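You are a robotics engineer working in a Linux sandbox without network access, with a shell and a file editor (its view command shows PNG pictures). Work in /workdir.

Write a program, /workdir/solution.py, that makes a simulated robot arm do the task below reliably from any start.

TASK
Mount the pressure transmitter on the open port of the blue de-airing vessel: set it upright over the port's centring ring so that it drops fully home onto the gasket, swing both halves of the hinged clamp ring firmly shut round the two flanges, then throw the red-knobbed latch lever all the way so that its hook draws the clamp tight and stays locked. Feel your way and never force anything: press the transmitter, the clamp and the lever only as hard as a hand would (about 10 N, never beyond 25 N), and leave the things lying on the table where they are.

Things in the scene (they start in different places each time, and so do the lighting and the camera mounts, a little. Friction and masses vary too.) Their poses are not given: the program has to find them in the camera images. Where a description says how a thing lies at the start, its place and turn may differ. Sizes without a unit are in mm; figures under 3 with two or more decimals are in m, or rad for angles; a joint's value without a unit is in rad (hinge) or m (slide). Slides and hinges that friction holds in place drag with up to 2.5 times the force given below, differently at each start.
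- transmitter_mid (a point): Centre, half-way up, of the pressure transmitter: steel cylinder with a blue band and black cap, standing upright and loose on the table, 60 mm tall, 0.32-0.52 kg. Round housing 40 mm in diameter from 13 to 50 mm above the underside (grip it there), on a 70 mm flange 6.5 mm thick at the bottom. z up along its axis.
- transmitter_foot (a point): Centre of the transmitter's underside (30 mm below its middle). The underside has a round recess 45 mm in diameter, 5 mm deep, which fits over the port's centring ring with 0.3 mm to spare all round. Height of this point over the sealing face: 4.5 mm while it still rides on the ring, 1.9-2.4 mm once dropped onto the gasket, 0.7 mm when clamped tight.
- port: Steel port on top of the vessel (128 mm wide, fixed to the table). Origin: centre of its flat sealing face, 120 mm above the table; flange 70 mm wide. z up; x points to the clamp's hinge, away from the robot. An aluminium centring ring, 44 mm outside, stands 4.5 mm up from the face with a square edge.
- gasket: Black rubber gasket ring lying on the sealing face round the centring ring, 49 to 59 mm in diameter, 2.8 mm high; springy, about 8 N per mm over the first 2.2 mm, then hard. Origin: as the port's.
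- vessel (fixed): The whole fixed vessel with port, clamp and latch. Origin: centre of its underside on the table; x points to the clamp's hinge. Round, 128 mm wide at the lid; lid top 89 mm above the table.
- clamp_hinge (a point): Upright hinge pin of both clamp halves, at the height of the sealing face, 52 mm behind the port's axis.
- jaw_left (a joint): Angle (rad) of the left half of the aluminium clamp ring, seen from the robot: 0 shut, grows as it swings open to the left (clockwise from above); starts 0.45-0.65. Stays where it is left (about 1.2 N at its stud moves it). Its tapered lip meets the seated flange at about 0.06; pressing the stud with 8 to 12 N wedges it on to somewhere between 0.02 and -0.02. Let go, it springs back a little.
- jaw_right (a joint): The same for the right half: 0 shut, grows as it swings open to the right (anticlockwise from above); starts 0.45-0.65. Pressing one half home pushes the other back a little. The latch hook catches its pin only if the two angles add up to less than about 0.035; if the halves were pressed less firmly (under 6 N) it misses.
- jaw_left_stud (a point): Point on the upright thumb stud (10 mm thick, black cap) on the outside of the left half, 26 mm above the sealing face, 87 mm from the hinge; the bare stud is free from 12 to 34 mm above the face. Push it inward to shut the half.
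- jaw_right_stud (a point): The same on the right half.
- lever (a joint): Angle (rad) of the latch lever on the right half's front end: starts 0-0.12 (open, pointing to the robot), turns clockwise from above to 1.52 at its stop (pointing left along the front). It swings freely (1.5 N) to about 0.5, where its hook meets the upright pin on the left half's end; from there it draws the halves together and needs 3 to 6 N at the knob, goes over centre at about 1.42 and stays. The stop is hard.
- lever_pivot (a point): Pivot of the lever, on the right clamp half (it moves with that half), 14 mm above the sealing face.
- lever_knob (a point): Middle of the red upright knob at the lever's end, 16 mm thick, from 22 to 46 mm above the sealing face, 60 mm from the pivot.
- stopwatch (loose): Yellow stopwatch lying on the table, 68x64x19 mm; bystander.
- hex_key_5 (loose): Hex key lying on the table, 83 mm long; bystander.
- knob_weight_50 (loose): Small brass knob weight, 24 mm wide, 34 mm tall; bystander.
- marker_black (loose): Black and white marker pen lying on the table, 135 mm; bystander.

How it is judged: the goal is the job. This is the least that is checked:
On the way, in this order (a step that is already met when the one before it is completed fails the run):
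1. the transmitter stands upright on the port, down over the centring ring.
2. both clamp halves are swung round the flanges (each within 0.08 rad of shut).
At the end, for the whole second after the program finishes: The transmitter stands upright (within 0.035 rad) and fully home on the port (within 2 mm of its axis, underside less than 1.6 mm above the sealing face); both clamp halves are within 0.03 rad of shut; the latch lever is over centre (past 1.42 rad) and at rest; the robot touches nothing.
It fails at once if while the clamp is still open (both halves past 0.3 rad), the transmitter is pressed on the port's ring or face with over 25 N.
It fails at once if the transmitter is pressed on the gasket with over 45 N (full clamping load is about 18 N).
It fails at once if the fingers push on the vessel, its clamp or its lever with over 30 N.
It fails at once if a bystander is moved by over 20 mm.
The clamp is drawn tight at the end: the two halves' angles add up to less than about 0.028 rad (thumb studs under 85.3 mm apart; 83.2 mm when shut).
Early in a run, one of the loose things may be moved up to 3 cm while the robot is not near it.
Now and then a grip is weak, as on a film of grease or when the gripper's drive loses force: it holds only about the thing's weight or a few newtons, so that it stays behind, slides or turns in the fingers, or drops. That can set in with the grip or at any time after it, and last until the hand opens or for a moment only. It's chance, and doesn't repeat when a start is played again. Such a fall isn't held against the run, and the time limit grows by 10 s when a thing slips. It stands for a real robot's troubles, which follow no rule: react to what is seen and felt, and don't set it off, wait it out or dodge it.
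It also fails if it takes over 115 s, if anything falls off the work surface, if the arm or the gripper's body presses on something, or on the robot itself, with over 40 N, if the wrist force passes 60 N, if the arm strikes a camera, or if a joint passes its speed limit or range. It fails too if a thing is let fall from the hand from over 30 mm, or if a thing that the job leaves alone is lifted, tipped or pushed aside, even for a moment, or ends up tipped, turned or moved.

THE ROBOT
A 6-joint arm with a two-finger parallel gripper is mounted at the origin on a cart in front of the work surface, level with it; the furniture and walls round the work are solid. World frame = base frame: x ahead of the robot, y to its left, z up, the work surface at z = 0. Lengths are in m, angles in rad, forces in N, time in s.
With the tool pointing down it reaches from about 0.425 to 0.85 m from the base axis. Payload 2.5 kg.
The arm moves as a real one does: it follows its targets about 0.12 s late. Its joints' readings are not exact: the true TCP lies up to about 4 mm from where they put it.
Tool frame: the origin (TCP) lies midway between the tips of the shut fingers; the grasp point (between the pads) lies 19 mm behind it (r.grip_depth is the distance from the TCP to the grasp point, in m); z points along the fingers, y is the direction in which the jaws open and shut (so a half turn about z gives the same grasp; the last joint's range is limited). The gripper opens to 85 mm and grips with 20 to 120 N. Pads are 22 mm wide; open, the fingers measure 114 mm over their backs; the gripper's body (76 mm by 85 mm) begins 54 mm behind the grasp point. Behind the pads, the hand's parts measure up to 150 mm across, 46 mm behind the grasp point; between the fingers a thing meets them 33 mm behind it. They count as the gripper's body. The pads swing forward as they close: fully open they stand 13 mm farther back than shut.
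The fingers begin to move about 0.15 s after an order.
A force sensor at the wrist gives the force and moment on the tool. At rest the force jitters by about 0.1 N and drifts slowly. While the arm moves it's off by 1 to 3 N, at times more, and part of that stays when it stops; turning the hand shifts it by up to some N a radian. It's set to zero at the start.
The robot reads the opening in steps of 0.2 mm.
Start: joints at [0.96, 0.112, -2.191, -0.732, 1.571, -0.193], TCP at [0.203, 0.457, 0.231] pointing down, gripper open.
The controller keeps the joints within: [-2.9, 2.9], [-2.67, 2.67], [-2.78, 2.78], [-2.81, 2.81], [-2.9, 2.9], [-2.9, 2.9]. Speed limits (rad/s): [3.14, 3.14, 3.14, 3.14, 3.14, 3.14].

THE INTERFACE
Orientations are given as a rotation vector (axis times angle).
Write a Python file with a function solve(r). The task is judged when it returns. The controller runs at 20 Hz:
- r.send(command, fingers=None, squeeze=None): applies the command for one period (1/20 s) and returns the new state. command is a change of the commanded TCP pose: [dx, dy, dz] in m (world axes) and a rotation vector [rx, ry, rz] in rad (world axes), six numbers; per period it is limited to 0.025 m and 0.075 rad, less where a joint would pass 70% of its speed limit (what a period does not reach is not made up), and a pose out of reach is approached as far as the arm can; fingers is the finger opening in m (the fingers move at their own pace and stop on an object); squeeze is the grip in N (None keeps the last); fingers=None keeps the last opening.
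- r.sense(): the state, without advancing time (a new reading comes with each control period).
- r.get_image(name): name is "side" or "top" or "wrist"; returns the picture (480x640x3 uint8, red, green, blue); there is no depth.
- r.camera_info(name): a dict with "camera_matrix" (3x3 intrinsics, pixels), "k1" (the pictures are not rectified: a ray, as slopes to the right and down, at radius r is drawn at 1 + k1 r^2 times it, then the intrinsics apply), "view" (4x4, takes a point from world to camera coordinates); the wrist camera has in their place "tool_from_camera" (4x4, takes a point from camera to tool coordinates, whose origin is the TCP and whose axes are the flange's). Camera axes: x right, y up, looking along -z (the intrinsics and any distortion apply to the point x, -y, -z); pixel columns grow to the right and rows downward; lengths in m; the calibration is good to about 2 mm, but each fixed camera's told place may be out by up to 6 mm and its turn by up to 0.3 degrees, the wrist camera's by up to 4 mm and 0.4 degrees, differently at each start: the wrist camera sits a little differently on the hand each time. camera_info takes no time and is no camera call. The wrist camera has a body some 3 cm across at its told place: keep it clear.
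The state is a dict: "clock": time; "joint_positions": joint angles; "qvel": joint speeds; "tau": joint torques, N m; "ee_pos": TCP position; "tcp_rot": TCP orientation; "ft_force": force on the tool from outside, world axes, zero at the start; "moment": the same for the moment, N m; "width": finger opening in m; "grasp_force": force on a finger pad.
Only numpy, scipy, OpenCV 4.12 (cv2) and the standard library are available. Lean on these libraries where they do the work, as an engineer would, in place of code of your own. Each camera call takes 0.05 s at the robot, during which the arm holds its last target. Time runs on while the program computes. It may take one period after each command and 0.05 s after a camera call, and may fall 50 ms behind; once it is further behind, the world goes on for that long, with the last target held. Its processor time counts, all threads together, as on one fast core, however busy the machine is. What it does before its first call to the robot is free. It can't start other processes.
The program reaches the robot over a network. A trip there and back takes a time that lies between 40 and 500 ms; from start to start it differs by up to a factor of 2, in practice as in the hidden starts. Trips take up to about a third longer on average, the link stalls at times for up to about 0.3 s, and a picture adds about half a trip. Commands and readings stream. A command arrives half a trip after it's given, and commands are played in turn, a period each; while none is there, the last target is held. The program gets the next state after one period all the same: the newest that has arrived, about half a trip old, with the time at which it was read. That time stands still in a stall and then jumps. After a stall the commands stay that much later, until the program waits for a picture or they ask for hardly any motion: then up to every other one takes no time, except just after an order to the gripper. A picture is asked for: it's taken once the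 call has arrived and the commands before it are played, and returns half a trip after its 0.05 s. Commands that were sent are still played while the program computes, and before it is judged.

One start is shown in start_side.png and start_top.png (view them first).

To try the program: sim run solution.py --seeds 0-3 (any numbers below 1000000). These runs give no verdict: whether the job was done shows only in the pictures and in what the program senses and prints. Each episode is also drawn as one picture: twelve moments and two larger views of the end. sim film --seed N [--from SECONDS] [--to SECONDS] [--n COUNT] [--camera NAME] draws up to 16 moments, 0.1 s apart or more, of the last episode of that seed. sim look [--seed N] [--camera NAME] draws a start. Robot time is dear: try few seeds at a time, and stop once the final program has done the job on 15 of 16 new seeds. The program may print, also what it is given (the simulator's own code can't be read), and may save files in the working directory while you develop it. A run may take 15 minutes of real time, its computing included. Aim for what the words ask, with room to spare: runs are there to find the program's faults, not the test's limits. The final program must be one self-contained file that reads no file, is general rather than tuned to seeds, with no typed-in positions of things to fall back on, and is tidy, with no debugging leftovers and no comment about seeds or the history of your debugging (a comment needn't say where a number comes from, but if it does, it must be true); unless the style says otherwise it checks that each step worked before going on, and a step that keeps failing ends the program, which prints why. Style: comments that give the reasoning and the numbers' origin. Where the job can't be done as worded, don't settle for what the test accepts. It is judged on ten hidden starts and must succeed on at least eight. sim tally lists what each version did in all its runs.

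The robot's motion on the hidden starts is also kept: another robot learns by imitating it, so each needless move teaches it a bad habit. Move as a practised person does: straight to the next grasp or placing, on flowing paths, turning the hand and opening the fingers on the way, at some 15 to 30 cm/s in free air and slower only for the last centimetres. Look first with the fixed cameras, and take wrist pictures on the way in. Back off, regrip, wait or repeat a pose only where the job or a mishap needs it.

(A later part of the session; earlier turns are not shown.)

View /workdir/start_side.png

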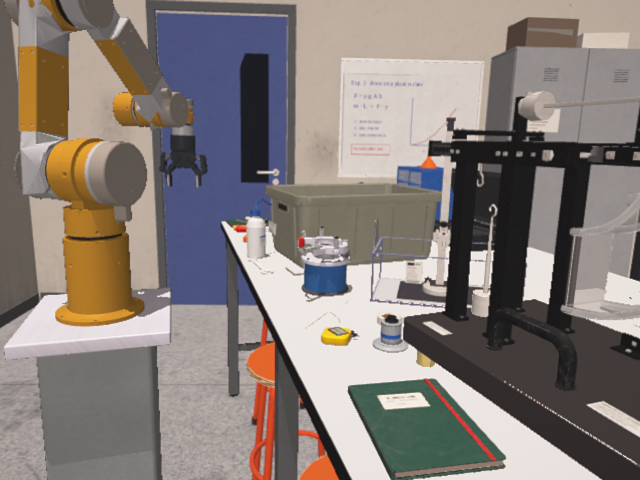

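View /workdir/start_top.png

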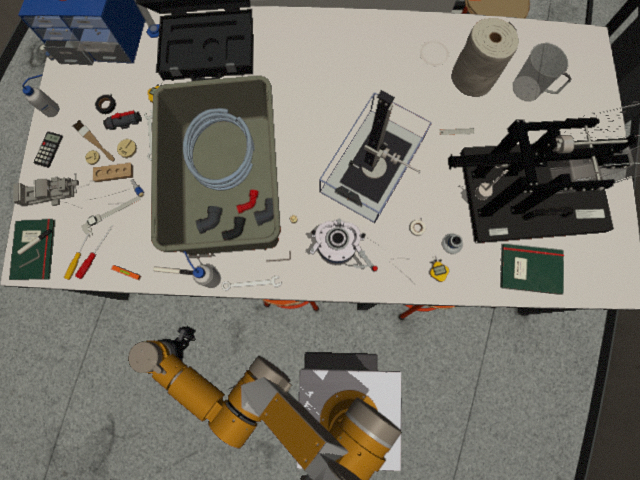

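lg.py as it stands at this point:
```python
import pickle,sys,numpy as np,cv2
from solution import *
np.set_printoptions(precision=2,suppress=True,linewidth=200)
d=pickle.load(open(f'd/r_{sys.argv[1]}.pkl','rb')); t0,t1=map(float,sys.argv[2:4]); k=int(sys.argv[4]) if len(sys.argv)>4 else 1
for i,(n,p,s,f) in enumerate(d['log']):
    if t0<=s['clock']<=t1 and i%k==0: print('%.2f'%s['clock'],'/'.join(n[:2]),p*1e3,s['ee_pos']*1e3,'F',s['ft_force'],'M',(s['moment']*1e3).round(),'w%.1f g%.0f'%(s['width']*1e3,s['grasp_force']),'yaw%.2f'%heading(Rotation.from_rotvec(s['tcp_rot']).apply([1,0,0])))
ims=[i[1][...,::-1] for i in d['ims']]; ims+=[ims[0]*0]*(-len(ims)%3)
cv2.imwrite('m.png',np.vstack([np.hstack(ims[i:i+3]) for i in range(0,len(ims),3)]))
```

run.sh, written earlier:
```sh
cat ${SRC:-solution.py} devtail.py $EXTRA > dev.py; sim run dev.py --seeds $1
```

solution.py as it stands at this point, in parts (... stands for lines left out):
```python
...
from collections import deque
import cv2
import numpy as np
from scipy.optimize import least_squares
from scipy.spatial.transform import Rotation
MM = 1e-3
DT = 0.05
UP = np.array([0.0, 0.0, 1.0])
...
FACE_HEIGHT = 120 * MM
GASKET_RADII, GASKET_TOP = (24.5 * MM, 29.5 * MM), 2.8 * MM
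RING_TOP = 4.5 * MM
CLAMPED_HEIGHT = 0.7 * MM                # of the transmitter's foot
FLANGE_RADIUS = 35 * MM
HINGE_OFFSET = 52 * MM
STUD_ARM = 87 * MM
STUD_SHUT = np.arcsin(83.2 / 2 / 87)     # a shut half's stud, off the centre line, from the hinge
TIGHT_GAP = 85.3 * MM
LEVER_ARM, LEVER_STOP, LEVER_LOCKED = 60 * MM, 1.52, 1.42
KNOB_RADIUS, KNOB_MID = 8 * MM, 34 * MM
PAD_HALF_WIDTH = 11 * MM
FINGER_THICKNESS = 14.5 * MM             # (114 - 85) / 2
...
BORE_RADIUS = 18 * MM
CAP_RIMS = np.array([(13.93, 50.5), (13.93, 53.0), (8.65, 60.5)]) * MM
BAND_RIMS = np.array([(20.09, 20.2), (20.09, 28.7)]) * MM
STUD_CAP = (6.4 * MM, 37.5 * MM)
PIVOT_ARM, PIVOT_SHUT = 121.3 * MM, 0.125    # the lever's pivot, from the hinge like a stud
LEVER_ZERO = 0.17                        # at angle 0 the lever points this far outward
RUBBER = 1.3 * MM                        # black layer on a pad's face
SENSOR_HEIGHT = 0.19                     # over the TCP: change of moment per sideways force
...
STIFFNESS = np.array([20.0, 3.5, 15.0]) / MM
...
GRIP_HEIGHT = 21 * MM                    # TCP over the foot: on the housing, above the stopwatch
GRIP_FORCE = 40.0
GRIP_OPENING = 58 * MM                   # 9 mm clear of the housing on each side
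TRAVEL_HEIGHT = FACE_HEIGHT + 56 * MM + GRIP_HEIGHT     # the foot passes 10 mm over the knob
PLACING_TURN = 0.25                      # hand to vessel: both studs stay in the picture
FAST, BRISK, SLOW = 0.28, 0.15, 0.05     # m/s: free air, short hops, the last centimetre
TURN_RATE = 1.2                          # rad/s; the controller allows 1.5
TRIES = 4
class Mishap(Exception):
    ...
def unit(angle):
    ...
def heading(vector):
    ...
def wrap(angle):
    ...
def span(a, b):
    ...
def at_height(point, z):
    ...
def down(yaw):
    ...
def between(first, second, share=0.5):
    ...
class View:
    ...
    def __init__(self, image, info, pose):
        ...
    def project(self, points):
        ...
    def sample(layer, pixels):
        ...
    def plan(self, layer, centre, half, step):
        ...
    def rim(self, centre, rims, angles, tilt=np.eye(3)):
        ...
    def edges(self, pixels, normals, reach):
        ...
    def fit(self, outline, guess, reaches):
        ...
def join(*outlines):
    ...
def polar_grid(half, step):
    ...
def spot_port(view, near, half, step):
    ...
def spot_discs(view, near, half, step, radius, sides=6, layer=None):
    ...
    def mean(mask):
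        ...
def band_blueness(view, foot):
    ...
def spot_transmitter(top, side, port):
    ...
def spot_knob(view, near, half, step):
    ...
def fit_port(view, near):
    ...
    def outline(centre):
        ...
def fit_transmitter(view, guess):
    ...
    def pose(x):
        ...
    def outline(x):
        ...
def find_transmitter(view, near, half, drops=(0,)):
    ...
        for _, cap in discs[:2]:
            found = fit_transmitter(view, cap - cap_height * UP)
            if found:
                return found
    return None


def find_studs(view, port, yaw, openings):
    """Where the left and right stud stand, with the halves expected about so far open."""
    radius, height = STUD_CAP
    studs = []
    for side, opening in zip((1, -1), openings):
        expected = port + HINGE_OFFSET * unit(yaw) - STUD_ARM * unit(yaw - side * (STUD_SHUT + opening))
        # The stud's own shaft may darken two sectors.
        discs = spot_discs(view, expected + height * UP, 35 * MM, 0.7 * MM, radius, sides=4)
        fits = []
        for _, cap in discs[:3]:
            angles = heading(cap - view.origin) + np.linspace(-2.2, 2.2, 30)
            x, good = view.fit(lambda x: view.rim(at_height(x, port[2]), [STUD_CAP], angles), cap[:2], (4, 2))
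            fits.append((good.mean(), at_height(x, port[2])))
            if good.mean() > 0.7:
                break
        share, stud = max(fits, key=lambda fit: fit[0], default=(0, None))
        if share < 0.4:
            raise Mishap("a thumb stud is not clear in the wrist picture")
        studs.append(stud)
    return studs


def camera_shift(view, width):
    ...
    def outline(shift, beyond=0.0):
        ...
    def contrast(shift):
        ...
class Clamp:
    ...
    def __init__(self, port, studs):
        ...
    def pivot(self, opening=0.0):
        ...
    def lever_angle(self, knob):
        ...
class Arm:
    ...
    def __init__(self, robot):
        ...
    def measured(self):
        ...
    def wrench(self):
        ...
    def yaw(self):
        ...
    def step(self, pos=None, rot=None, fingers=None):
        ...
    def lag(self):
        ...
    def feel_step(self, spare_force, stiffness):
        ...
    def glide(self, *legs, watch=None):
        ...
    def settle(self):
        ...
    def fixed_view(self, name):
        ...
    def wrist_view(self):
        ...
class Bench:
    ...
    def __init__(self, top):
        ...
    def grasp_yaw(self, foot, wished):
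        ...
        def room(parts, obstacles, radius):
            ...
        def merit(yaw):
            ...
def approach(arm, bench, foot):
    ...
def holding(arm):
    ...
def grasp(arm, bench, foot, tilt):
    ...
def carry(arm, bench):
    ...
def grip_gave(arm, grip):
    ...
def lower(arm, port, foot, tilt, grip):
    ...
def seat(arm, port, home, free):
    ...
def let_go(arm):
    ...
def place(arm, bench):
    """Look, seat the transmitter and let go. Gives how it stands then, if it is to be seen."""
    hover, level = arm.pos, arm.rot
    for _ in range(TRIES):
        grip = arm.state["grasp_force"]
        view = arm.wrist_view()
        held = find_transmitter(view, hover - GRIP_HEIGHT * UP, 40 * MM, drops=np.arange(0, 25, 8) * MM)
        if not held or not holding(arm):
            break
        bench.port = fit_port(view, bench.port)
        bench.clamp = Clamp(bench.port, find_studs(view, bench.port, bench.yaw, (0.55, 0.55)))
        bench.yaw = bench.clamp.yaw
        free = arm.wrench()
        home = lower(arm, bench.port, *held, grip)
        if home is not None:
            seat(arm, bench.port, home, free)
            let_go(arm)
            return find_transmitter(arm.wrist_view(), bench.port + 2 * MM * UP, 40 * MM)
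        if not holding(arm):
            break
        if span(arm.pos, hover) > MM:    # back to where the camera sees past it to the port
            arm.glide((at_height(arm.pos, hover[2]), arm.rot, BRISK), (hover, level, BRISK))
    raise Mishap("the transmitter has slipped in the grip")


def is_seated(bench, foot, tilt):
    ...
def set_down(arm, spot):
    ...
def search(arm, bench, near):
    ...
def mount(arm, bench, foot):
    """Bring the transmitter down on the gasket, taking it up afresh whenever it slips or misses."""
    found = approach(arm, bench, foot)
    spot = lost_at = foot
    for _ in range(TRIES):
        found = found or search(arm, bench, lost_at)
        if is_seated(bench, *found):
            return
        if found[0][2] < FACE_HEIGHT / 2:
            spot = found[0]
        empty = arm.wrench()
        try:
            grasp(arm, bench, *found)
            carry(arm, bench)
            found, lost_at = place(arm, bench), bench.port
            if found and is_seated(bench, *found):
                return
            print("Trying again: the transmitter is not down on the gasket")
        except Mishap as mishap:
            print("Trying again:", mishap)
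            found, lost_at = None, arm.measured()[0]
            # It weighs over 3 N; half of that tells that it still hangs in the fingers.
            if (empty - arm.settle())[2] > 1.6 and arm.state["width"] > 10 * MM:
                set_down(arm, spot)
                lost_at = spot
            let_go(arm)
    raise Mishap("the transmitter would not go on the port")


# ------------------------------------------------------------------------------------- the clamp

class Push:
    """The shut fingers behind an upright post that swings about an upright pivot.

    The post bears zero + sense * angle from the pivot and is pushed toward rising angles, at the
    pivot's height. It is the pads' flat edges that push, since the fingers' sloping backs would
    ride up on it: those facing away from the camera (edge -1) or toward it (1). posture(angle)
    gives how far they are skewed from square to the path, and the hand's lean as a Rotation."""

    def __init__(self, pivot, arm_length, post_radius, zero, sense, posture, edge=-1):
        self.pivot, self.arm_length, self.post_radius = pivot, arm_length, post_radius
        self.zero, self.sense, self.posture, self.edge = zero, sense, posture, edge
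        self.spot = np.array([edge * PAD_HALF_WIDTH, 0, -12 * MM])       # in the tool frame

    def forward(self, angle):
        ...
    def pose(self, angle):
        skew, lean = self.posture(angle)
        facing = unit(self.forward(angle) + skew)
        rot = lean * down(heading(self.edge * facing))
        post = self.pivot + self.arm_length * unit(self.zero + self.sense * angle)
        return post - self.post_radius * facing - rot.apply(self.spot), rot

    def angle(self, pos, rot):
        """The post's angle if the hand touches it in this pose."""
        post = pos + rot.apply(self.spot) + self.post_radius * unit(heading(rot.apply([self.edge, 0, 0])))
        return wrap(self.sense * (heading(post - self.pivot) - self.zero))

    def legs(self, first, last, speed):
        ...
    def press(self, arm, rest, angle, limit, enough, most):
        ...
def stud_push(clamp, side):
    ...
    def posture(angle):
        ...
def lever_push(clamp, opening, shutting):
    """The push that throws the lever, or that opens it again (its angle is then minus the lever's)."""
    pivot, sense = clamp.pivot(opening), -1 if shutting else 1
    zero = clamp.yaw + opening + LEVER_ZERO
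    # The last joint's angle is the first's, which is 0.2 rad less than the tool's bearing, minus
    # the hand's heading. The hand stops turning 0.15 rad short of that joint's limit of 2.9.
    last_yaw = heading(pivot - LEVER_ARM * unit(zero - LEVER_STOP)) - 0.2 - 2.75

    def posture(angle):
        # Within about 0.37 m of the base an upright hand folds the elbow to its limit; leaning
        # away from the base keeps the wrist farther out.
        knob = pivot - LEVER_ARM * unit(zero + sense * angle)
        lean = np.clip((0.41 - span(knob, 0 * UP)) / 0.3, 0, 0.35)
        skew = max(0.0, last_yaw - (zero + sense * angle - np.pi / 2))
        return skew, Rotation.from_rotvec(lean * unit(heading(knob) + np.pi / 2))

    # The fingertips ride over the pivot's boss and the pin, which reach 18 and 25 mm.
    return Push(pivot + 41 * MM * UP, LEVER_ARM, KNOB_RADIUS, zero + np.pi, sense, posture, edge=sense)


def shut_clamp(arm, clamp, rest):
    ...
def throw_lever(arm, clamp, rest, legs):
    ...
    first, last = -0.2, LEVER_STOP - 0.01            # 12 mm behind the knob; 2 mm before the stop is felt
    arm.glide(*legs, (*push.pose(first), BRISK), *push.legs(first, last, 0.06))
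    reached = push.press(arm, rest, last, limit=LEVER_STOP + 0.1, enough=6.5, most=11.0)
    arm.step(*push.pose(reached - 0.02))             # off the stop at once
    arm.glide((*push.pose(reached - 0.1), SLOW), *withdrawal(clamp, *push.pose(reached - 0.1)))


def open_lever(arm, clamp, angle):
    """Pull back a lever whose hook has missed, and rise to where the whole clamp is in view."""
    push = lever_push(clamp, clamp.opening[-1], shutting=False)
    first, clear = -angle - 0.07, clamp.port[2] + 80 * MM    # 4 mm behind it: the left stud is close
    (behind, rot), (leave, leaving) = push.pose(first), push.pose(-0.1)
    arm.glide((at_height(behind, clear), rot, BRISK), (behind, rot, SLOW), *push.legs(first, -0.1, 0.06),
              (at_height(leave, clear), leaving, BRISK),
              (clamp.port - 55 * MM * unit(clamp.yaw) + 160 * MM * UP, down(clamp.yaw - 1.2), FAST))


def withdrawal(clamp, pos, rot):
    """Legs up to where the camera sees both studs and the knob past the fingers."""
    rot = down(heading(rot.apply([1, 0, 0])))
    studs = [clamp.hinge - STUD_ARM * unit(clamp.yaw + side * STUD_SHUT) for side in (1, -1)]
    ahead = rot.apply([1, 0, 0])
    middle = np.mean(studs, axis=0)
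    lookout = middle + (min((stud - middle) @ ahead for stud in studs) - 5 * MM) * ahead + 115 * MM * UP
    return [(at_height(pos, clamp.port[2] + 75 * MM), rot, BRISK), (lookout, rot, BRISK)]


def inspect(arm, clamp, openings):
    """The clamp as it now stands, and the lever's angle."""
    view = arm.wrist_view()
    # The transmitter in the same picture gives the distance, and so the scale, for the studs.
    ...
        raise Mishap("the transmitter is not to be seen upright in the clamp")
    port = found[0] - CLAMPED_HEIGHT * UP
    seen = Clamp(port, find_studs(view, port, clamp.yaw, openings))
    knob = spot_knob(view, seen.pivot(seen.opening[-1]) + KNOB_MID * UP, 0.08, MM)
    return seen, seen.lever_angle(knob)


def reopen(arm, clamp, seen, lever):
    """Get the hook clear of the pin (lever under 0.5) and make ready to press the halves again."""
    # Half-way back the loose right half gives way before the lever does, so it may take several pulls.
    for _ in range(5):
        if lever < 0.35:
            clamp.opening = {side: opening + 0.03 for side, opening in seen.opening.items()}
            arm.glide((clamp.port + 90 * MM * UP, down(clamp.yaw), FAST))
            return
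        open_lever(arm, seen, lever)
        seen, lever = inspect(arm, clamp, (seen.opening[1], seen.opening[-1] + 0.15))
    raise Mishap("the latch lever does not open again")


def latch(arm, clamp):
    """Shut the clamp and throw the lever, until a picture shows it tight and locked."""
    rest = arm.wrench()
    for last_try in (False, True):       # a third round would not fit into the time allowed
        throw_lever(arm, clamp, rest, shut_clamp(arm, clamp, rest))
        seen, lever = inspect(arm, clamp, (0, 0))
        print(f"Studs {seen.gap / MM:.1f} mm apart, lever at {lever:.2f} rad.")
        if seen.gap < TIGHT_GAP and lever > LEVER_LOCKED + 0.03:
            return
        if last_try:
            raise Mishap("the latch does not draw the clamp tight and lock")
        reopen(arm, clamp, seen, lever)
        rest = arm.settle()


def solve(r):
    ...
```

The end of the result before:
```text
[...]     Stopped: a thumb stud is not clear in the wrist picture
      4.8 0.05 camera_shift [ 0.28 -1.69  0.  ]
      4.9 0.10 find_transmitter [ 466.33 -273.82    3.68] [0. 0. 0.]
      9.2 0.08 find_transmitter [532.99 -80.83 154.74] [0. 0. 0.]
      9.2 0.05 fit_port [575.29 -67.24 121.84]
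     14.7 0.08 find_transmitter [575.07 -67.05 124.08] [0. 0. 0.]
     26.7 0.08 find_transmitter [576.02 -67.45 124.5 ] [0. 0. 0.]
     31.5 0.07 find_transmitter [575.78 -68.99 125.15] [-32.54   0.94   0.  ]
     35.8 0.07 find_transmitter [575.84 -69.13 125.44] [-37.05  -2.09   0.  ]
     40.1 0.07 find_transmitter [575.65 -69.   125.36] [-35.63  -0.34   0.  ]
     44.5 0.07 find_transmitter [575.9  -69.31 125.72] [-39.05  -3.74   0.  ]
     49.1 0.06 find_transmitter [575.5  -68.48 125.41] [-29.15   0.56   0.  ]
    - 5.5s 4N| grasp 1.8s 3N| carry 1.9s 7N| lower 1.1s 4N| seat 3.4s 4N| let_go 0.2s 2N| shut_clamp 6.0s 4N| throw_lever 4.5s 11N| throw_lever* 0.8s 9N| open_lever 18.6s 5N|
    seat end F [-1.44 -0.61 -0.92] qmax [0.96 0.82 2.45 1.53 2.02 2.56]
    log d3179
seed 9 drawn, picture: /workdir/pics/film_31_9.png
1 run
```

```bash
cd /workdir && python3 - <<'E'
s=open('solution.py').read()
s=s.replace('''    pivot's height. It is the pads' flat edges that push, since the fingers' sloping backs would
    ride up on it: those facing away from the camera (edge -1) or toward it (1). posture(angle)
    gives how far they are skewed from square to the path, and the hand's lean as a Rotation."""

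    def __init__(self, pivot, arm_length, post_radius, zero, sense, posture, edge=-1):
        self.pivot, self.arm_length, self.post_radius = pivot, arm_length, post_radius
        self.zero, self.sense, self.posture, self.edge = zero, sense, posture, edge
        self.spot = np.array([edge * PAD_HALF_WIDTH, 0, -12 * MM])       # in the tool frame
''','''    pivot's height. It is the pads' flat edges, on the side away from the camera, that push: the
    fingers' sloping backs would ride up on it. posture(angle) gives how far they are skewed from
    square to the path, and the hand's lean as a Rotation."""

    spot = np.array([-PAD_HALF_WIDTH, 0, -12 * MM])          # that touches, in the tool frame

    def __init__(self, pivot, arm_length, post_radius, zero, sense, posture):
        self.pivot, self.arm_length, self.post_radius = pivot, arm_length, post_radius
        self.zero, self.sense, self.posture = zero, sense, posture
''')
s=s.replace("down(heading(self.edge * facing))","down(heading(-facing))").replace("rot.apply([self.edge, 0, 0])","rot.apply([-1, 0, 0])")
s=s.replace('''        skew = max(0.0, last_yaw - (zero + sense * angle - np.pi / 2))
        return skew,''','''        if shutting:
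            skew = max(0.0, last_yaw - (zero - angle - np.pi / 2))
        else:
            # Pulled square, the knob would swing the loose right half open instead of the lever;
            # a pull straight away from the hinge cannot.
            skew = wrap(heading(knob - clamp.hinge) - (zero + angle - np.pi / 2))
        return skew,''')
s=s.replace("zero + np.pi, sense, posture, edge=sense)","zero + np.pi, sense, posture)")
a=s.index('def open_lever('); b=s.index('def withdrawal(')
s=s[:a]+'''def open_lever(arm, clamp, angle):
    """Pull back a lever whose hook has missed, and rise to where the whole clamp is in view."""
    push = lever_push(clamp, clamp.opening[-1], shutting=False)
    clear = clamp.port[2] + 80 * MM
    touch, rot = push.pose(-angle)
    behind = touch + rot.apply([7 * MM, 0, 0])
    # The hand unwinds in two stages, since the shorter way round may be barred by the last joint.
    arm.glide((arm.pos, down(clamp.yaw - 1.4), FAST), (at_height(behind, clear), rot, BRISK), (behind, rot, SLOW))
    rest = arm.settle()
    # The pull loses its leverage as the lever comes into line, so the last stretch goes by feel.
    last = -min(angle, 0.65)
    arm.glide(*push.legs(-angle, last, 0.06))
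    push.press(arm, rest, last, limit=-0.35, enough=6.0, most=12.0)
    leave = arm.pos + arm.rot.apply([7 * MM, 0, 0])
    arm.glide((leave, arm.rot, SLOW), (at_height(leave, clear), arm.rot, BRISK),
              (clamp.port - 55 * MM * unit(clamp.yaw) + 160 * MM * UP, down(clamp.yaw - 1.2), FAST))


'''+s[b:]
a=s.index('def reopen('); b=s.index('def latch(')
s=s[:a]+'''def reopen(arm, clamp, seen, lever):
    """Get the hook clear of the pin (lever under 0.5) and make ready to press the halves again."""
    for pulls_left in (2, 1, 0):
        if lever < 0.47:
            break
        if not pulls_left:
            raise Mishap("the latch lever does not open again")
        open_lever(arm, seen, lever)
        seen, lever = inspect(arm, clamp, (seen.opening[1], seen.opening[-1]))
    clamp.opening = {side: opening + 0.03 for side, opening in seen.opening.items()}
    arm.glide((clamp.port + 90 * MM * UP, down(clamp.yaw), FAST))


'''+s[b:]
open('solution.py','w').write(s)
E
EXTRA=inj_weak.py bash run.sh 9
```

```text
seed 9: ran (59.49 s, 0.9 s of it while the program computed)
  peaks (forces smoothed over 0.04 s; joint_speed as a share of its limit): {'wrist_N': 10.74, 'joint_speed': 0.4}
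  printed:
    seen {1: np.float64(0.12373366715274037), -1: np.float64(0.027233828061830168)} 1.4857708190429886
    Studs 94.5 mm apart, lever at 1.49 rad.
    seen {1: np.float64(0.14509775543550563), -1: np.float64(0.03944126118522828)} 0.3619069282233296
    seen {1: np.float64(0.004083037837324555), -1: np.float64(-0.005385623850346799)} 1.4872834718070074
    Studs 83.1 mm apart, lever at 1.49 rad.
    Done: the transmitter is mounted and the clamp is locked.
      4.8 0.05 camera_shift [ 0.28 -1.69  0.  ]
      4.9 0.10 find_transmitter [ 466.34 -273.81    3.67] [0. 0. 0.]
      9.2 0.14 find_transmitter [532.4  -81.03 156.94] [0. 0. 0.]
      9.2 0.06 fit_port [575.28 -67.27 121.83]
     14.9 0.09 find_transmitter [575.17 -67.15 124.14] [0. 0. 0.]
     27.0 0.12 find_transmitter [576.04 -67.39 124.53] [0. 0. 0.]
     39.2 0.07 find_transmitter [575.89 -68.55 125.16] [-32.51  -0.7    0.  ]
     57.9 0.08 find_transmitter [575.66 -67.49 123.9 ] [0. 0. 0.]
    - 6.7s 4N| grasp 1.8s 3N| carry 1.9s 6N| lower 1.1s 4N| seat 3.5s 4N| let_go 0.2s 2N| shut_clamp 10.7s 11N| throw_lever 9.1s 11N| throw_lever* 3.0s 9N| open_lever 7.0s 5N| open_lever* 4.3s 5N| shut_clamp* 4.6s 10N|
    seat end F [-1.17 -0.37 -0.96] qmax [0.96 0.82 2.45 1.53 2.02 2.52]
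    log d3179
seed 9 drawn, picture: /workdir/pics/film_32_9.png
1 run
```

```bash
cd /workdir && python3 - <<'E'
s=open('solution.py').read()
s=s.replace('''    # The hand unwinds in two stages, since the shorter way round may be barred by the last joint.
    arm.glide((arm.pos, down(clamp.yaw - 1.4), FAST), (at_height(behind, clear), rot, BRISK), (behind, rot, SLOW))
''','''    arm.glide((at_height(behind, clear), rot, BRISK), (behind, rot, SLOW))
''')
open('solution.py','w').write(s)
E
sim film --seed 9 --from 27 --to 42 --n 12 --camera side; cat inj_weak.py >> inj_low.py;  EXTRA=inj_low.py bash run.sh 13
```

```text
picture: /workdir/pics/part_4_9.png
seed 13: stopped at 62.40 s: the force at the wrist passed 60 N (62.4 s, 0.94 s of it while the program computed)
  peaks (forces smoothed over 0.04 s; joint_speed as a share of its limit): {'wrist_N': 60.38, 'joint_speed': 0.4}
  printed:
    seen {1: np.float64(0.18284382864529036), -1: np.float64(-0.026659492203016888)} 1.515212390372474
    Studs 94.9 mm apart, lever at 1.52 rad.
    seen {1: np.float64(0.16613355384616357), -1: np.float64(0.02629628812726914)} 0.43612336010150177
      4.7 0.05 camera_shift [ 0.37 -2.04  0.  ]
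      4.8 0.10 find_transmitter [ 447.11 -307.25    2.35] [0. 0. 0.]
      9.1 0.11 find_transmitter [436.3  -49.93 159.27] [0. 0. 0.]
      9.1 0.05 fit_port [483.43 -42.92 122.12]
     11.9 0.08 find_transmitter [436.8  -49.51 159.04] [0. 0. 0.]
     11.9 0.05 fit_port [483.18 -42.86 122.19]
     16.4 0.09 find_transmitter [483.29 -42.83 124.44] [0. 0. 0.]
     32.3 0.09 find_transmitter [483.87 -43.12 124.09] [0. 0. 0.]
     50.0 0.09 find_transmitter [483.43 -42.71 124.81] [0. 0. 0.]
    - 7.6s 7N| grasp 1.6s 15N| carry 2.0s 9N| lower 2.3s 5N| seat 2.4s 5N| let_go 0.2s 5N| shut_clamp 11.1s 12N| throw_lever 6.9s 33N| throw_lever* 4.2s 7N| open_lever 7.0s 8N| open_lever* 10.0s 8N| shut_clamp* 3.4s 11N|
    seat end F [-2.13  1.51  0.76] qmax [0.96 0.82 2.65 1.83 2.11 2.69]
    log 9690a
seed 13 drawn, picture: /workdir/pics/film_33_13.png
1 run
```

View /workdir/pics/film_33_13.png

```bash
cd /workdir && python3 lg.py 9690a 58.5 63 2 | cut -c1-170; python3 lg.py 9690a 36 49 10 | cut -c1-170
```

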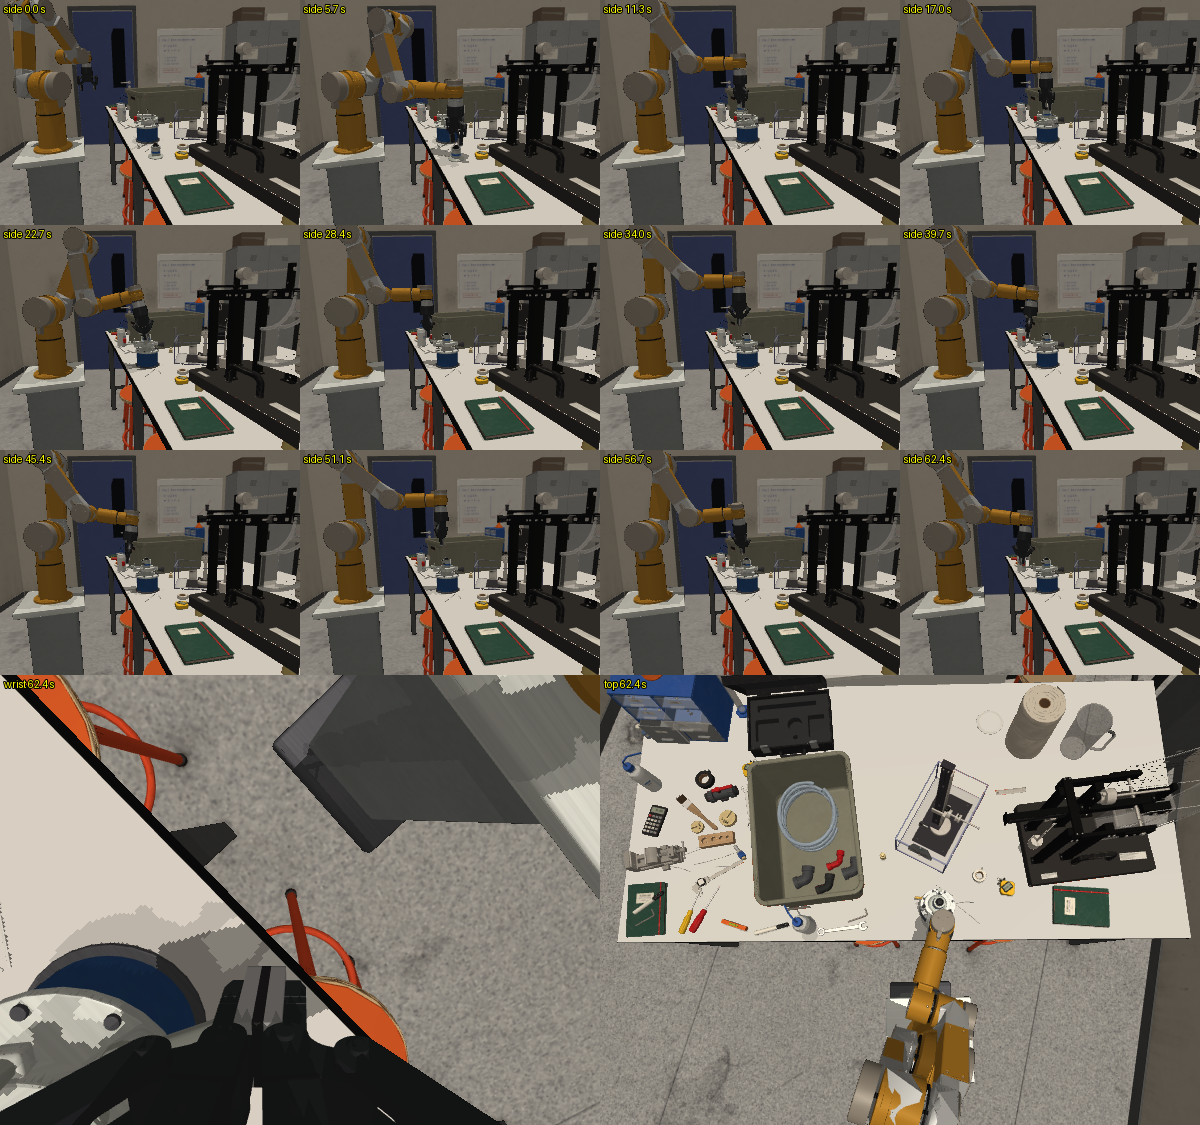

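```text
58.58 press/shut_clamp [460.69 -97.13 149.79] [ 463.31 -100.24  151.16] F [ 2.06 -3.29  0.97] M [-634. -245.  -95.] w0.0 g2 yaw-1.21
58.67 press/shut_clamp [460.5  -96.82 149.79] [462.7  -99.33 151.04] F [ 3.26 -4.23  1.96] M [-825. -412. -107.] w0.0 g3 yaw-1.21
58.77 press/shut_clamp [460.32 -96.54 149.78] [462.39 -98.91 150.99] F [ 3.67 -4.89  2.57] M [-953. -559. -117.] w0.0 g3 yaw-1.22
58.87 press/shut_clamp [460.16 -96.27 149.78] [462.19 -98.64 150.95] F [ 3.67 -5.12  2.77] M [-1028.  -607.  -130.] w0.0 g3 yaw-1.22
58.97 press/shut_clamp [460.01 -96.02 149.77] [462.01 -98.38 150.92] F [ 4.37 -5.44  3.03] M [-1086.  -640.  -128.] w0.0 g3 yaw-1.23
59.08 press/shut_clamp [459.86 -95.76 149.77] [461.83 -98.11 150.88] F [ 4.3  -5.62  3.64] M [-1129.  -667.  -146.] w0.0 g4 yaw-1.23
59.17 press/shut_clamp [459.71 -95.52 149.77] [461.65 -97.84 150.84] F [ 4.23 -5.75  3.93] M [-1147.  -673.  -135.] w0.0 g4 yaw-1.23
59.27 press/shut_clamp [459.57 -95.27 149.76] [461.5 -97.6 150.8] F [ 4.03 -5.8   4.05] M [-1149.  -671.  -147.] w0.0 g4 yaw-1.24
59.38 press/shut_clamp [459.42 -95.02 149.76] [461.35 -97.35 150.82] F [ 4.14 -5.81  3.72] M [-1183.  -682.  -146.] w0.0 g4 yaw-1.24
59.46 press/shut_clamp [459.28 -94.78 149.75] [461.24 -97.2  150.84] F [ 4.3  -6.19  3.99] M [-1242.  -707.  -153.] w0.0 g4 yaw-1.24
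59.57 press/shut_clamp [459.14 -94.54 149.75] [461.09 -96.99 150.85] F [ 4.47 -6.43  3.49] M [-1315.  -725.  -164.] w0.0 g4 yaw-1.25
59.67 press/shut_clamp [459.01 -94.31 149.75] [460.98 -96.85 150.89] F [ 4.65 -6.98  3.23] M [-1394.  -763.  -171.] w0.0 g4 yaw-1.25
59.76 press/shut_clamp [458.89 -94.09 149.74] [460.86 -96.71 150.9 ] F [ 5.11 -7.26  3.07] M [-1447.  -847.  -176.] w0.0 g4 yaw-1.25
59.85 press/shut_clamp [458.77 -93.88 149.74] [460.76 -96.6  150.93] F [ 5.22 -7.97  2.93] M [-1509.  -876.  -173.] w0.0 g5 yaw-1.26
59.97 glide/throw_lever [459.03 -94.3  149.75] [460.62 -96.45 150.96] F [ 5.89 -8.15  2.6 ] M [-1581.  -953.  -184.] w0.0 g5 yaw-1.26
60.05 glide/throw_lever [460.36 -96.42 149.82] [460.54 -96.35 150.98] F [ 6.19 -8.54  2.37] M [-1639. -1004.  -190.] w0.0 g5 yaw-1.26
60.17 glide/throw_lever [ 462.5  -100.14  149.94] [460.44 -96.26 151.02] F [ 6.47 -8.68  2.03] M [-1700. -1053.  -194.] w0.0 g5 yaw-1.27
60.27 glide/throw_lever [ 461.19 -102.71  150.06] [460.5  -96.24 151.12] F [ 6.08 -8.63  0.14] M [-1633.  -995.  -193.] w0.0 g5 yaw-1.26
60.34 glide/throw_lever [ 452.11 -102.02  150.15] [460.8  -96.32 151.08] F [ 3.2  -5.71  2.58] M [-1130.  -501.  -151.] w0.0 g3 yaw-1.25
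60.48 glide/throw_lever [438.07 -99.24 150.22] [461.67 -97.88 149.15] F [ 0.38  0.48 -0.88] M [108. 153. -29.] w0.0 g0 yaw-1.20
60.58 glide/throw_lever [423.39 -96.19 150.29] [ 460.07 -100.22  148.44] F [ 0.9   0.31 -0.17] M [ 90. 109. -15.] w0.0 g0 yaw-1.17
60.67 glide/throw_lever [408.7  -93.14 150.36] [ 452.22 -100.08  148.27] F [1.36 0.55 1.17] M [ 66.  85. -23.] w0.0 g0 yaw-1.17
60.77 glide/throw_lever [394.01 -90.09 150.43] [440.44 -97.97 148.82] F [ 1.64 -0.01  0.15] M [ 85.  74. -26.] w0.0 g0 yaw-1.18
60.77 glide/throw_lever [379.34 -87.03 150.5 ] [439.28 -97.75 148.89] F [ 1.96 -0.53  0.24] M [ 76.  90. -19.] w0.0 g0 yaw-1.18
60.97 glide/throw_lever [365.93 -83.76 150.58] [411.53 -92.18 149.87] F [ 0.56 -0.14 -0.56] M [ 48.  38. -26.] w0.0 g0 yaw-1.22
61.08 glide/throw_lever [357.33 -79.58 150.71] [398.88 -89.64 150.03] F [ 1.33 -0.44  0.74] M [-12. -37. -28.] w0.0 g0 yaw-1.25
61.17 glide/throw_lever [353.58 -74.43 150.89] [385.3  -86.42 148.84] F [1.36 0.27 0.86] M [ 10. -43. -24.] w0.0 g0 yaw-1.27
61.27 glide/throw_lever [351.41 -68.86 151.09] [370.7  -83.19 149.45] F [ 0.5  -0.03  1.25] M [-36. -59. -23.] w0.0 g0 yaw-1.30
61.33 glide/throw_lever [349.82 -63.11 151.3 ] [364.12 -81.16 149.76] F [0.01 0.42 1.73] M [-49. -69. -18.] w0.0 g0 yaw-1.33
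61.46 glide/throw_lever [348.8  -57.23 151.52] [355.48 -76.04 150.25] F [-0.01  0.14 -0.01] M [-38. -92. -16.] w0.0 g0 yaw-1.42
61.58 glide/throw_lever [348.37 -51.27 151.72] [352.46 -69.97 150.8 ] F [ 0.73 -0.46 -0.36] M [ -21. -112.  -24.] w0.0 g0 yaw-1.52
61.67 glide/throw_lever [348.54 -45.3  151.9 ] [350.41 -64.68 150.74] F [ 0.82 -0.46  0.83] M [ -31. -125.  -22.] w0.0 g0 yaw-1.61
61.77 glide/throw_lever [349.32 -39.38 152.05] [349.06 -58.86 150.92] F [ 0.9  -0.38  0.22] M [ -28. -136.  -12.] w0.0 g0 yaw-1.70
61.86 glide/throw_lever [350.68 -33.56 152.17] [348.17 -53.43 151.01] F [ 1.57 -0.07 -0.67] M [ -30. -133.  -23.] w0.0 g0 yaw-1.79
61.98 glide/throw_lever [352.6  -27.9  152.24] [347.18 -46.46 150.7 ] F [0.2  0.65 0.44] M [ -71. -134.   -7.] w0.0 g0 yaw-1.90
62.07 glide/throw_lever [355.05 -22.45 152.27] [346.87 -43.06 150.88] F [-4.03 -6.81  1.49] M [-1317.   846.   231.] w-0.0 g4 yaw-1.99
62.15 glide/throw_lever [358.01 -17.26 152.25] [346.82 -39.31 150.79] F [-11.16  -8.51   7.67] M [-1566.  2421.   335.] w-0.0 g7 yaw-2.07
62.27 glide/throw_lever [361.45 -12.37 152.19] [346.6  -36.03 150.84] F [-23.78 -19.98  11.31] M [-3686.  4781.   627.] w0.0 g16 yaw-2.18
36.05 settle/open_lever [433.29   1.33 152.39] [433.64   1.48 152.33] F [ 0.81 -0.06 -0.07] M [-22.   6.  -8.] w0.0 g0 yaw-0.46
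36.55 glide/open_lever [424.92   3.77 152.29] [433.76   1.46 152.4 ] F [ 0.91  0.23 -0.06] M [-14.  -7. -15.] w0.0 g0 yaw-0.46
37.04 glide/open_lever [396.68  -4.38 151.4 ] [420.6    3.77 152.14] F [ 3.21 -0.58 -2.22] M [-360. -673.  -21.] w0.0 g2 yaw-0.43
37.52 glide/open_lever [382.87 -15.96 150.95] [394.23  -5.08 151.45] F [ 4.76  0.61 -1.64] M [ -35. -926.  -22.] w-0.0 g2 yaw-0.29
38.02 press/open_lever [382.38 -16.55 150.93] [383.4  -15.6  151.02] F [ 5.21  0.36 -0.31] M [  -18. -1054.   -16.] w-0.0 g2 yaw-0.22
38.53 press/open_lever [381.92 -17.13 150.92] [382.78 -16.58 150.91] F [5.53 0.45 0.51] M [   -8. -1034.   -28.] w-0.0 g2 yaw-0.21
39.01 press/open_lever [381.47 -17.71 150.9 ] [382.3  -17.14 150.85] F [5.9  0.41 1.  ] M [  -13. -1047.    -3.] w-0.0 g2 yaw-0.21
39.53 press/open_lever [381.12 -18.18 150.89] [381.82 -17.73 150.82] F [5.66 0.38 1.26] M [   -9. -1053.    -6.] w-0.0 g2 yaw-0.20
40.05 press/open_lever [380.69 -18.78 150.88] [381.48 -18.2  150.82] F [5.59 0.4  1.12] M [   -5. -1075.   -11.] w-0.0 g3 yaw-0.20
40.55 press/open_lever [380.26 -19.38 150.86] [381.06 -18.79 150.81] F [5.85 0.24 1.2 ] M [   -8. -1102.    -6.] w-0.0 g3 yaw-0.20
41.05 press/open_lever [379.85 -19.98 150.85] [380.66 -19.39 150.81] F [6.16 0.49 0.94] M [   -3. -1132.   -29.] w-0.0 g3 yaw-0.19
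41.52 press/open_lever [379.49 -20.52 150.84] [380.3  -19.94 150.81] F [6.06 0.48 0.63] M [  -13. -1146.   -14.] w-0.0 g3 yaw-0.19
42.05 press/open_lever [379.1  -21.13 150.83] [379.9  -20.57 150.82] F [6.36 0.69 0.92] M [   -8. -1176.   -14.] w-0.0 g3 yaw-0.18
42.54 press/open_lever [378.73 -21.72 150.82] [379.54 -21.15 150.81] F [6.59 0.54 0.76] M [  -20. -1194.   -21.] w-0.0 g3 yaw-0.18
43.04 press/open_lever [378.36 -22.33 150.81] [379.19 -21.74 150.81] F [6.51 0.61 0.81] M [   -8. -1237.   -24.] w-0.0 g3 yaw-0.17
43.55 press/open_lever [378.   -22.95 150.8 ] [378.84 -22.35 150.81] F [6.78 0.58 0.36] M [  -10. -1274.   -10.] w-0.0 g3 yaw-0.17
44.02 press/open_lever [377.65 -23.56 150.79] [378.52 -22.93 150.82] F [6.78 0.28 0.16] M [  -12. -1304.   -14.] w-0.0 g3 yaw-0.17
44.54 press/open_lever [377.3  -24.21 150.78] [378.19 -23.56 150.82] F [6.99 0.18 0.33] M [  -13. -1316.   -17.] w-0.0 g3 yaw-0.16
45.03 press/open_lever [376.96 -24.86 150.77] [377.87 -24.18 150.82] F [6.96 0.36 0.24] M [   -8. -1358.   -10.] w-0.0 g3 yaw-0.16
45.53 press/open_lever [376.62 -25.51 150.76] [377.55 -24.82 150.82] F [7.32 0.13 0.25] M [   -2. -1400.    -7.] w-0.0 g3 yaw-0.15
46.04 press/open_lever [376.3  -26.16 150.75] [377.25 -25.47 150.83] F [7.55 0.27 0.01] M [    0. -1439.   -13.] w-0.0 g3 yaw-0.15
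46.55 press/open_lever [376.   -26.82 150.74] [376.96 -26.12 150.84] F [7.76 0.45 0.13] M [    5. -1464.   -17.] w-0.0 g3 yaw-0.14
47.05 press/open_lever [375.7  -27.47 150.73] [376.68 -26.76 150.84] F [8.07 0.3  0.01] M [   -5. -1507.   -19.] w-0.0 g3 yaw-0.14
47.55 press/open_lever [375.41 -28.14 150.72] [376.42 -27.41 150.85] F [ 7.88  0.37 -0.15] M [    2. -1549.   -15.] w-0.0 g4 yaw-0.13
48.02 glide/open_lever [382.25 -29.05 181.05] [376.69 -28.21 150.71] F [2.41 0.58 1.59] M [ 113. -405.  -31.] w-0.0 g1 yaw-0.13
48.55 glide/open_lever [398.8  -31.74 231.57] [384.02 -29.43 202.82] F [0.06 0.74 0.22] M [ -21. -105.   -4.] w0.0 g0 yaw-0.19
```

```bash
cd /workdir && python3 - <<'E'
import pickle,cv2,numpy as np
d=pickle.load(open('d/r_9690a.pkl','rb'))
ims=[i[1][...,::-1] for i in d['ims'][-2:]]
cv2.imwrite('m.png',np.hstack([cv2.resize(i,None,fx=1.5,fy=1.5,interpolation=cv2.INTER_CUBIC) for i in ims]))
E
python3 - <<'E'
import pickle,numpy as np
import sys; sys.path.insert(0,'/workdir')
from solution import *
np.set_printoptions(precision=2,suppress=True,linewidth=200)
for h in ('9690a','d3179'):
  d=pickle.load(open(f'/workdir/d/r_{h}.pkl','rb')); L=d['log']
  for i,l in enumerate(L[:-1]):
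    if l[0][0]=='press' and L[i+1][0][0]!='press': s=l[2]; print(h,l[0][1],'%.1f'%s['clock'],s['ee_pos']*1e3,s['ft_force'],heading(Rotation.from_rotvec(s['tcp_rot']).apply([1,0,0])))
E
sim film --seed 13 --from 50.5 --to 62.4 --n 16 --camera wrist
```

View /workdir/m.png

```text
9690a throw_lever 30.2 [391.24   6.31 151.01] [-6.49  1.17  3.29] -2.9243728188809555
9690a open_lever 47.5 [376.42 -27.41 150.85] [ 7.88  0.37 -0.15] -0.13442833100285237
9690a shut_clamp 55.6 [471.98  16.93 150.07] [ 8.22  6.85 -3.88] 1.0122387377206534
9690a shut_clamp 59.9 [460.76 -96.6  150.93] [ 5.22 -7.97  2.93] -1.257027265131061
d3179 throw_lever 24.8 [469.53 -42.89 150.34] [-8.   -0.22  4.65] -2.7768747309866253
d3179 open_lever 36.6 [470.35 -89.7  152.79] [ 4.03  2.16 -1.5 ] 0.18278833589061697
d3179 shut_clamp 44.3 [549.73 -11.71 149.19] [ 4.92  7.39 -3.66] 1.2571464304747058
d3179 shut_clamp 50.4 [ 566.05 -124.45  150.21] [ 6.81 -6.55  0.71] -1.0050515234512984
d3179 throw_lever 55.6 [471.38 -41.87 150.49] [-7.95  0.66  3.15] -2.8018741623646326
picture: /workdir/pics/part_5_13.png
```

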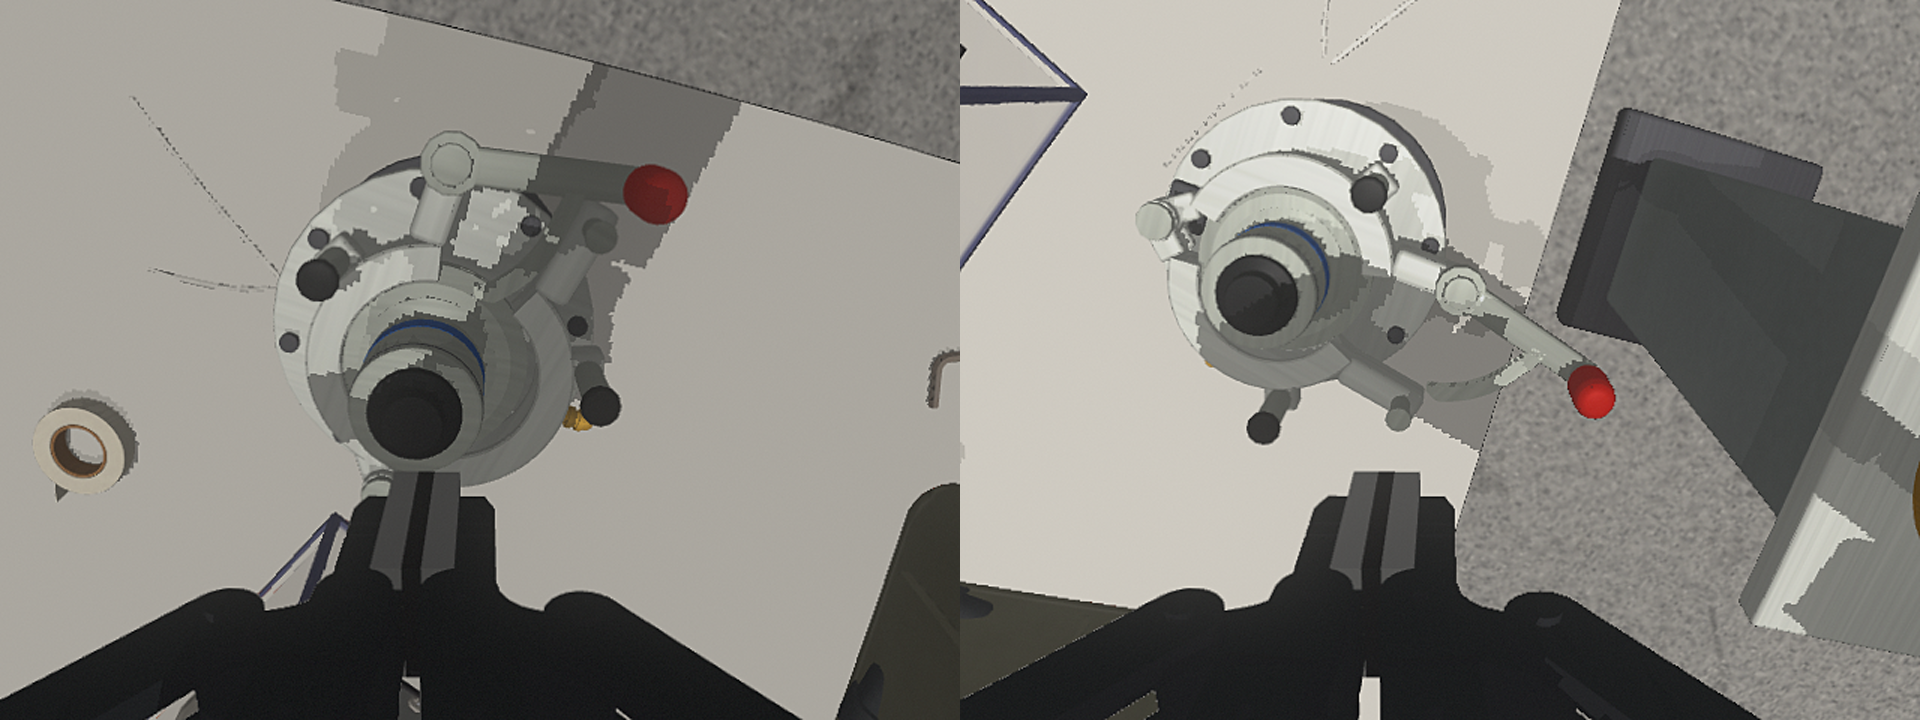

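```bash
cd /workdir && cat > hk.py <<'E'
import pickle,glob,os,numpy as np
from solution import *
np.set_printoptions(precision=1,suppress=True,linewidth=200)
bins=np.arange(-0.1,1.45,0.1); print('     ',bins)
for f in sorted(glob.glob('d/r_*.pkl'),key=os.path.getmtime)[-20:]:
    d=pickle.load(open(f,'rb')); L=d['log']
    ports=[e[3] for e in d['ev'] if e[0]=='fit_port']; st=[e for e in d['ev'] if e[0]=='find_studs']
    g=[i for i,l in enumerate(L) if l[0][:2]==['glide','throw_lever']]
    if not g: continue
    t=L[g[0]][2]['clock']; tp=[e for e in d['ev'] if e[0]=='fit_port' and e[1]<t][-1]
    c=Clamp(tp[3],[e for e in st if e[1]>=tp[1]][0][3]); p=lever_push(c,0.0,True)
    rest=[im for im in d['ims'] if im[2]['clock']<t][-1][2]['ft_force']
    runs=np.split(g,np.where(np.diff(g)>1)[0]+1)
    for r in runs:
        if len(r)<35: continue
        a=np.array([p.angle(L[i][2]['ee_pos'],Rotation.from_rotvec(L[i][2]['tcp_rot'])) for i in r])
        F=np.array([-(L[i][2]['ft_force']-rest)@unit(p.forward(x)) for i,x in zip(r,a)])
        near=np.array([abs(span(L[i][2]['ee_pos'],p.pivot)-62)<1e9 and i>r[0]+22 for i in r])
        print(f[4:9],np.array([F[near&(a>=b)&(a<b+.1)].max(initial=0) for b in bins]))
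E
python3 hk.py
```

```text
      [-0.1  0.   0.1  0.2  0.3  0.4  0.5  0.6  0.7  0.8  0.9  1.   1.1  1.2  1.3  1.4]
02252 [0.1 0.  2.6 2.3 3.  1.7 1.7 1.6 1.4 2.3 2.6 2.1 2.2 3.1 0.  0. ]
8ac80 [0.  0.  2.5 2.4 2.6 2.4 2.1 1.9 2.1 2.3 3.5 4.7 4.5 4.6 4.6 0. ]
fd41c [0.  3.1 3.  2.9 4.1 2.8 2.9 2.9 3.1 3.5 2.9 3.2 3.2 3.5 2.9 0. ]
07538 [0.5 0.4 4.6 3.5 3.5 2.6 2.5 3.  3.7 2.8 3.4 3.7 2.4 2.5 0.  0. ]
bcd8e [0.2 2.9 3.2 2.8 3.  2.6 3.5 2.7 4.  4.7 5.2 5.8 5.1 5.7 0.  0. ]
798fc [1.  0.  2.5 4.2 3.4 3.7 3.4 3.8 4.3 5.  6.4 6.6 7.7 0.  0.  0. ]
8159b [0.8 3.  3.  3.3 2.8 4.2 3.8 3.5 3.8 3.4 3.4 3.2 2.6 2.5 0.  0. ]
0bbc7 [0.7 2.9 3.1 3.3 2.4 3.  2.7 2.7 2.6 2.6 3.  3.  3.1 2.4 0.  0. ]
78489 [0.6 0.9 3.  1.9 1.8 2.  3.3 2.9 2.9 2.9 2.8 3.5 2.9 2.4 0.  0. ]
92b39 [0.  0.1 5.1 3.  3.  3.  3.4 3.8 4.  4.2 4.  3.9 4.2 4.3 0.  0. ]
ea7dc [0.4 2.1 2.8 2.7 2.2 2.5 3.2 2.7 3.1 2.9 4.5 4.8 5.8 5.8 0.  0. ]
8d959 [0.9 2.6 1.9 2.2 2.4 2.8 2.3 2.5 2.8 2.8 2.3 3.6 3.6 3.4 0.  0. ]
cc3ef [0.7 2.6 2.4 3.8 3.3 4.  2.9 2.2 2.8 3.4 3.9 3.9 3.8 3.2 0.  0. ]
98938 [2.3 1.7 2.3 2.8 3.2 4.5 2.8 2.6 2.9 3.6 3.3 3.7 4.7 4.8 0.  0. ]
f974b [1.  3.8 2.7 3.4 3.9 2.7 2.5 2.6 4.1 3.7 3.7 2.9 3.  3.8 0.  0. ]
c7630 [0.3 4.3 3.  3.3 3.  2.8 3.6 3.8 4.8 4.  4.7 4.4 3.8 3.3 3.8 0. ]
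d3179 [2.2 2.2 2.5 2.  2.6 5.  2.5 2.8 2.4 2.6 2.4 2.  2.  2.1 0.  0. ]
d3179 [0.3 0.  0.  0.  0.4 2.2 3.2 2.5 2.9 2.5 1.9 2.6 2.6 3.2 0.  0. ]
9690a [ 3.2  3.5  3.7  2.7  2.2  5.  16.4  2.5  3.3  4.5  4.4  2.8  4.   2.9  0.   0. ]
9690a [ 0.6  0.7  0.7  0.6  0.  10.5 29.3  0.   0.   0.   0.   0.   0.   0.   0.   0. ]
```

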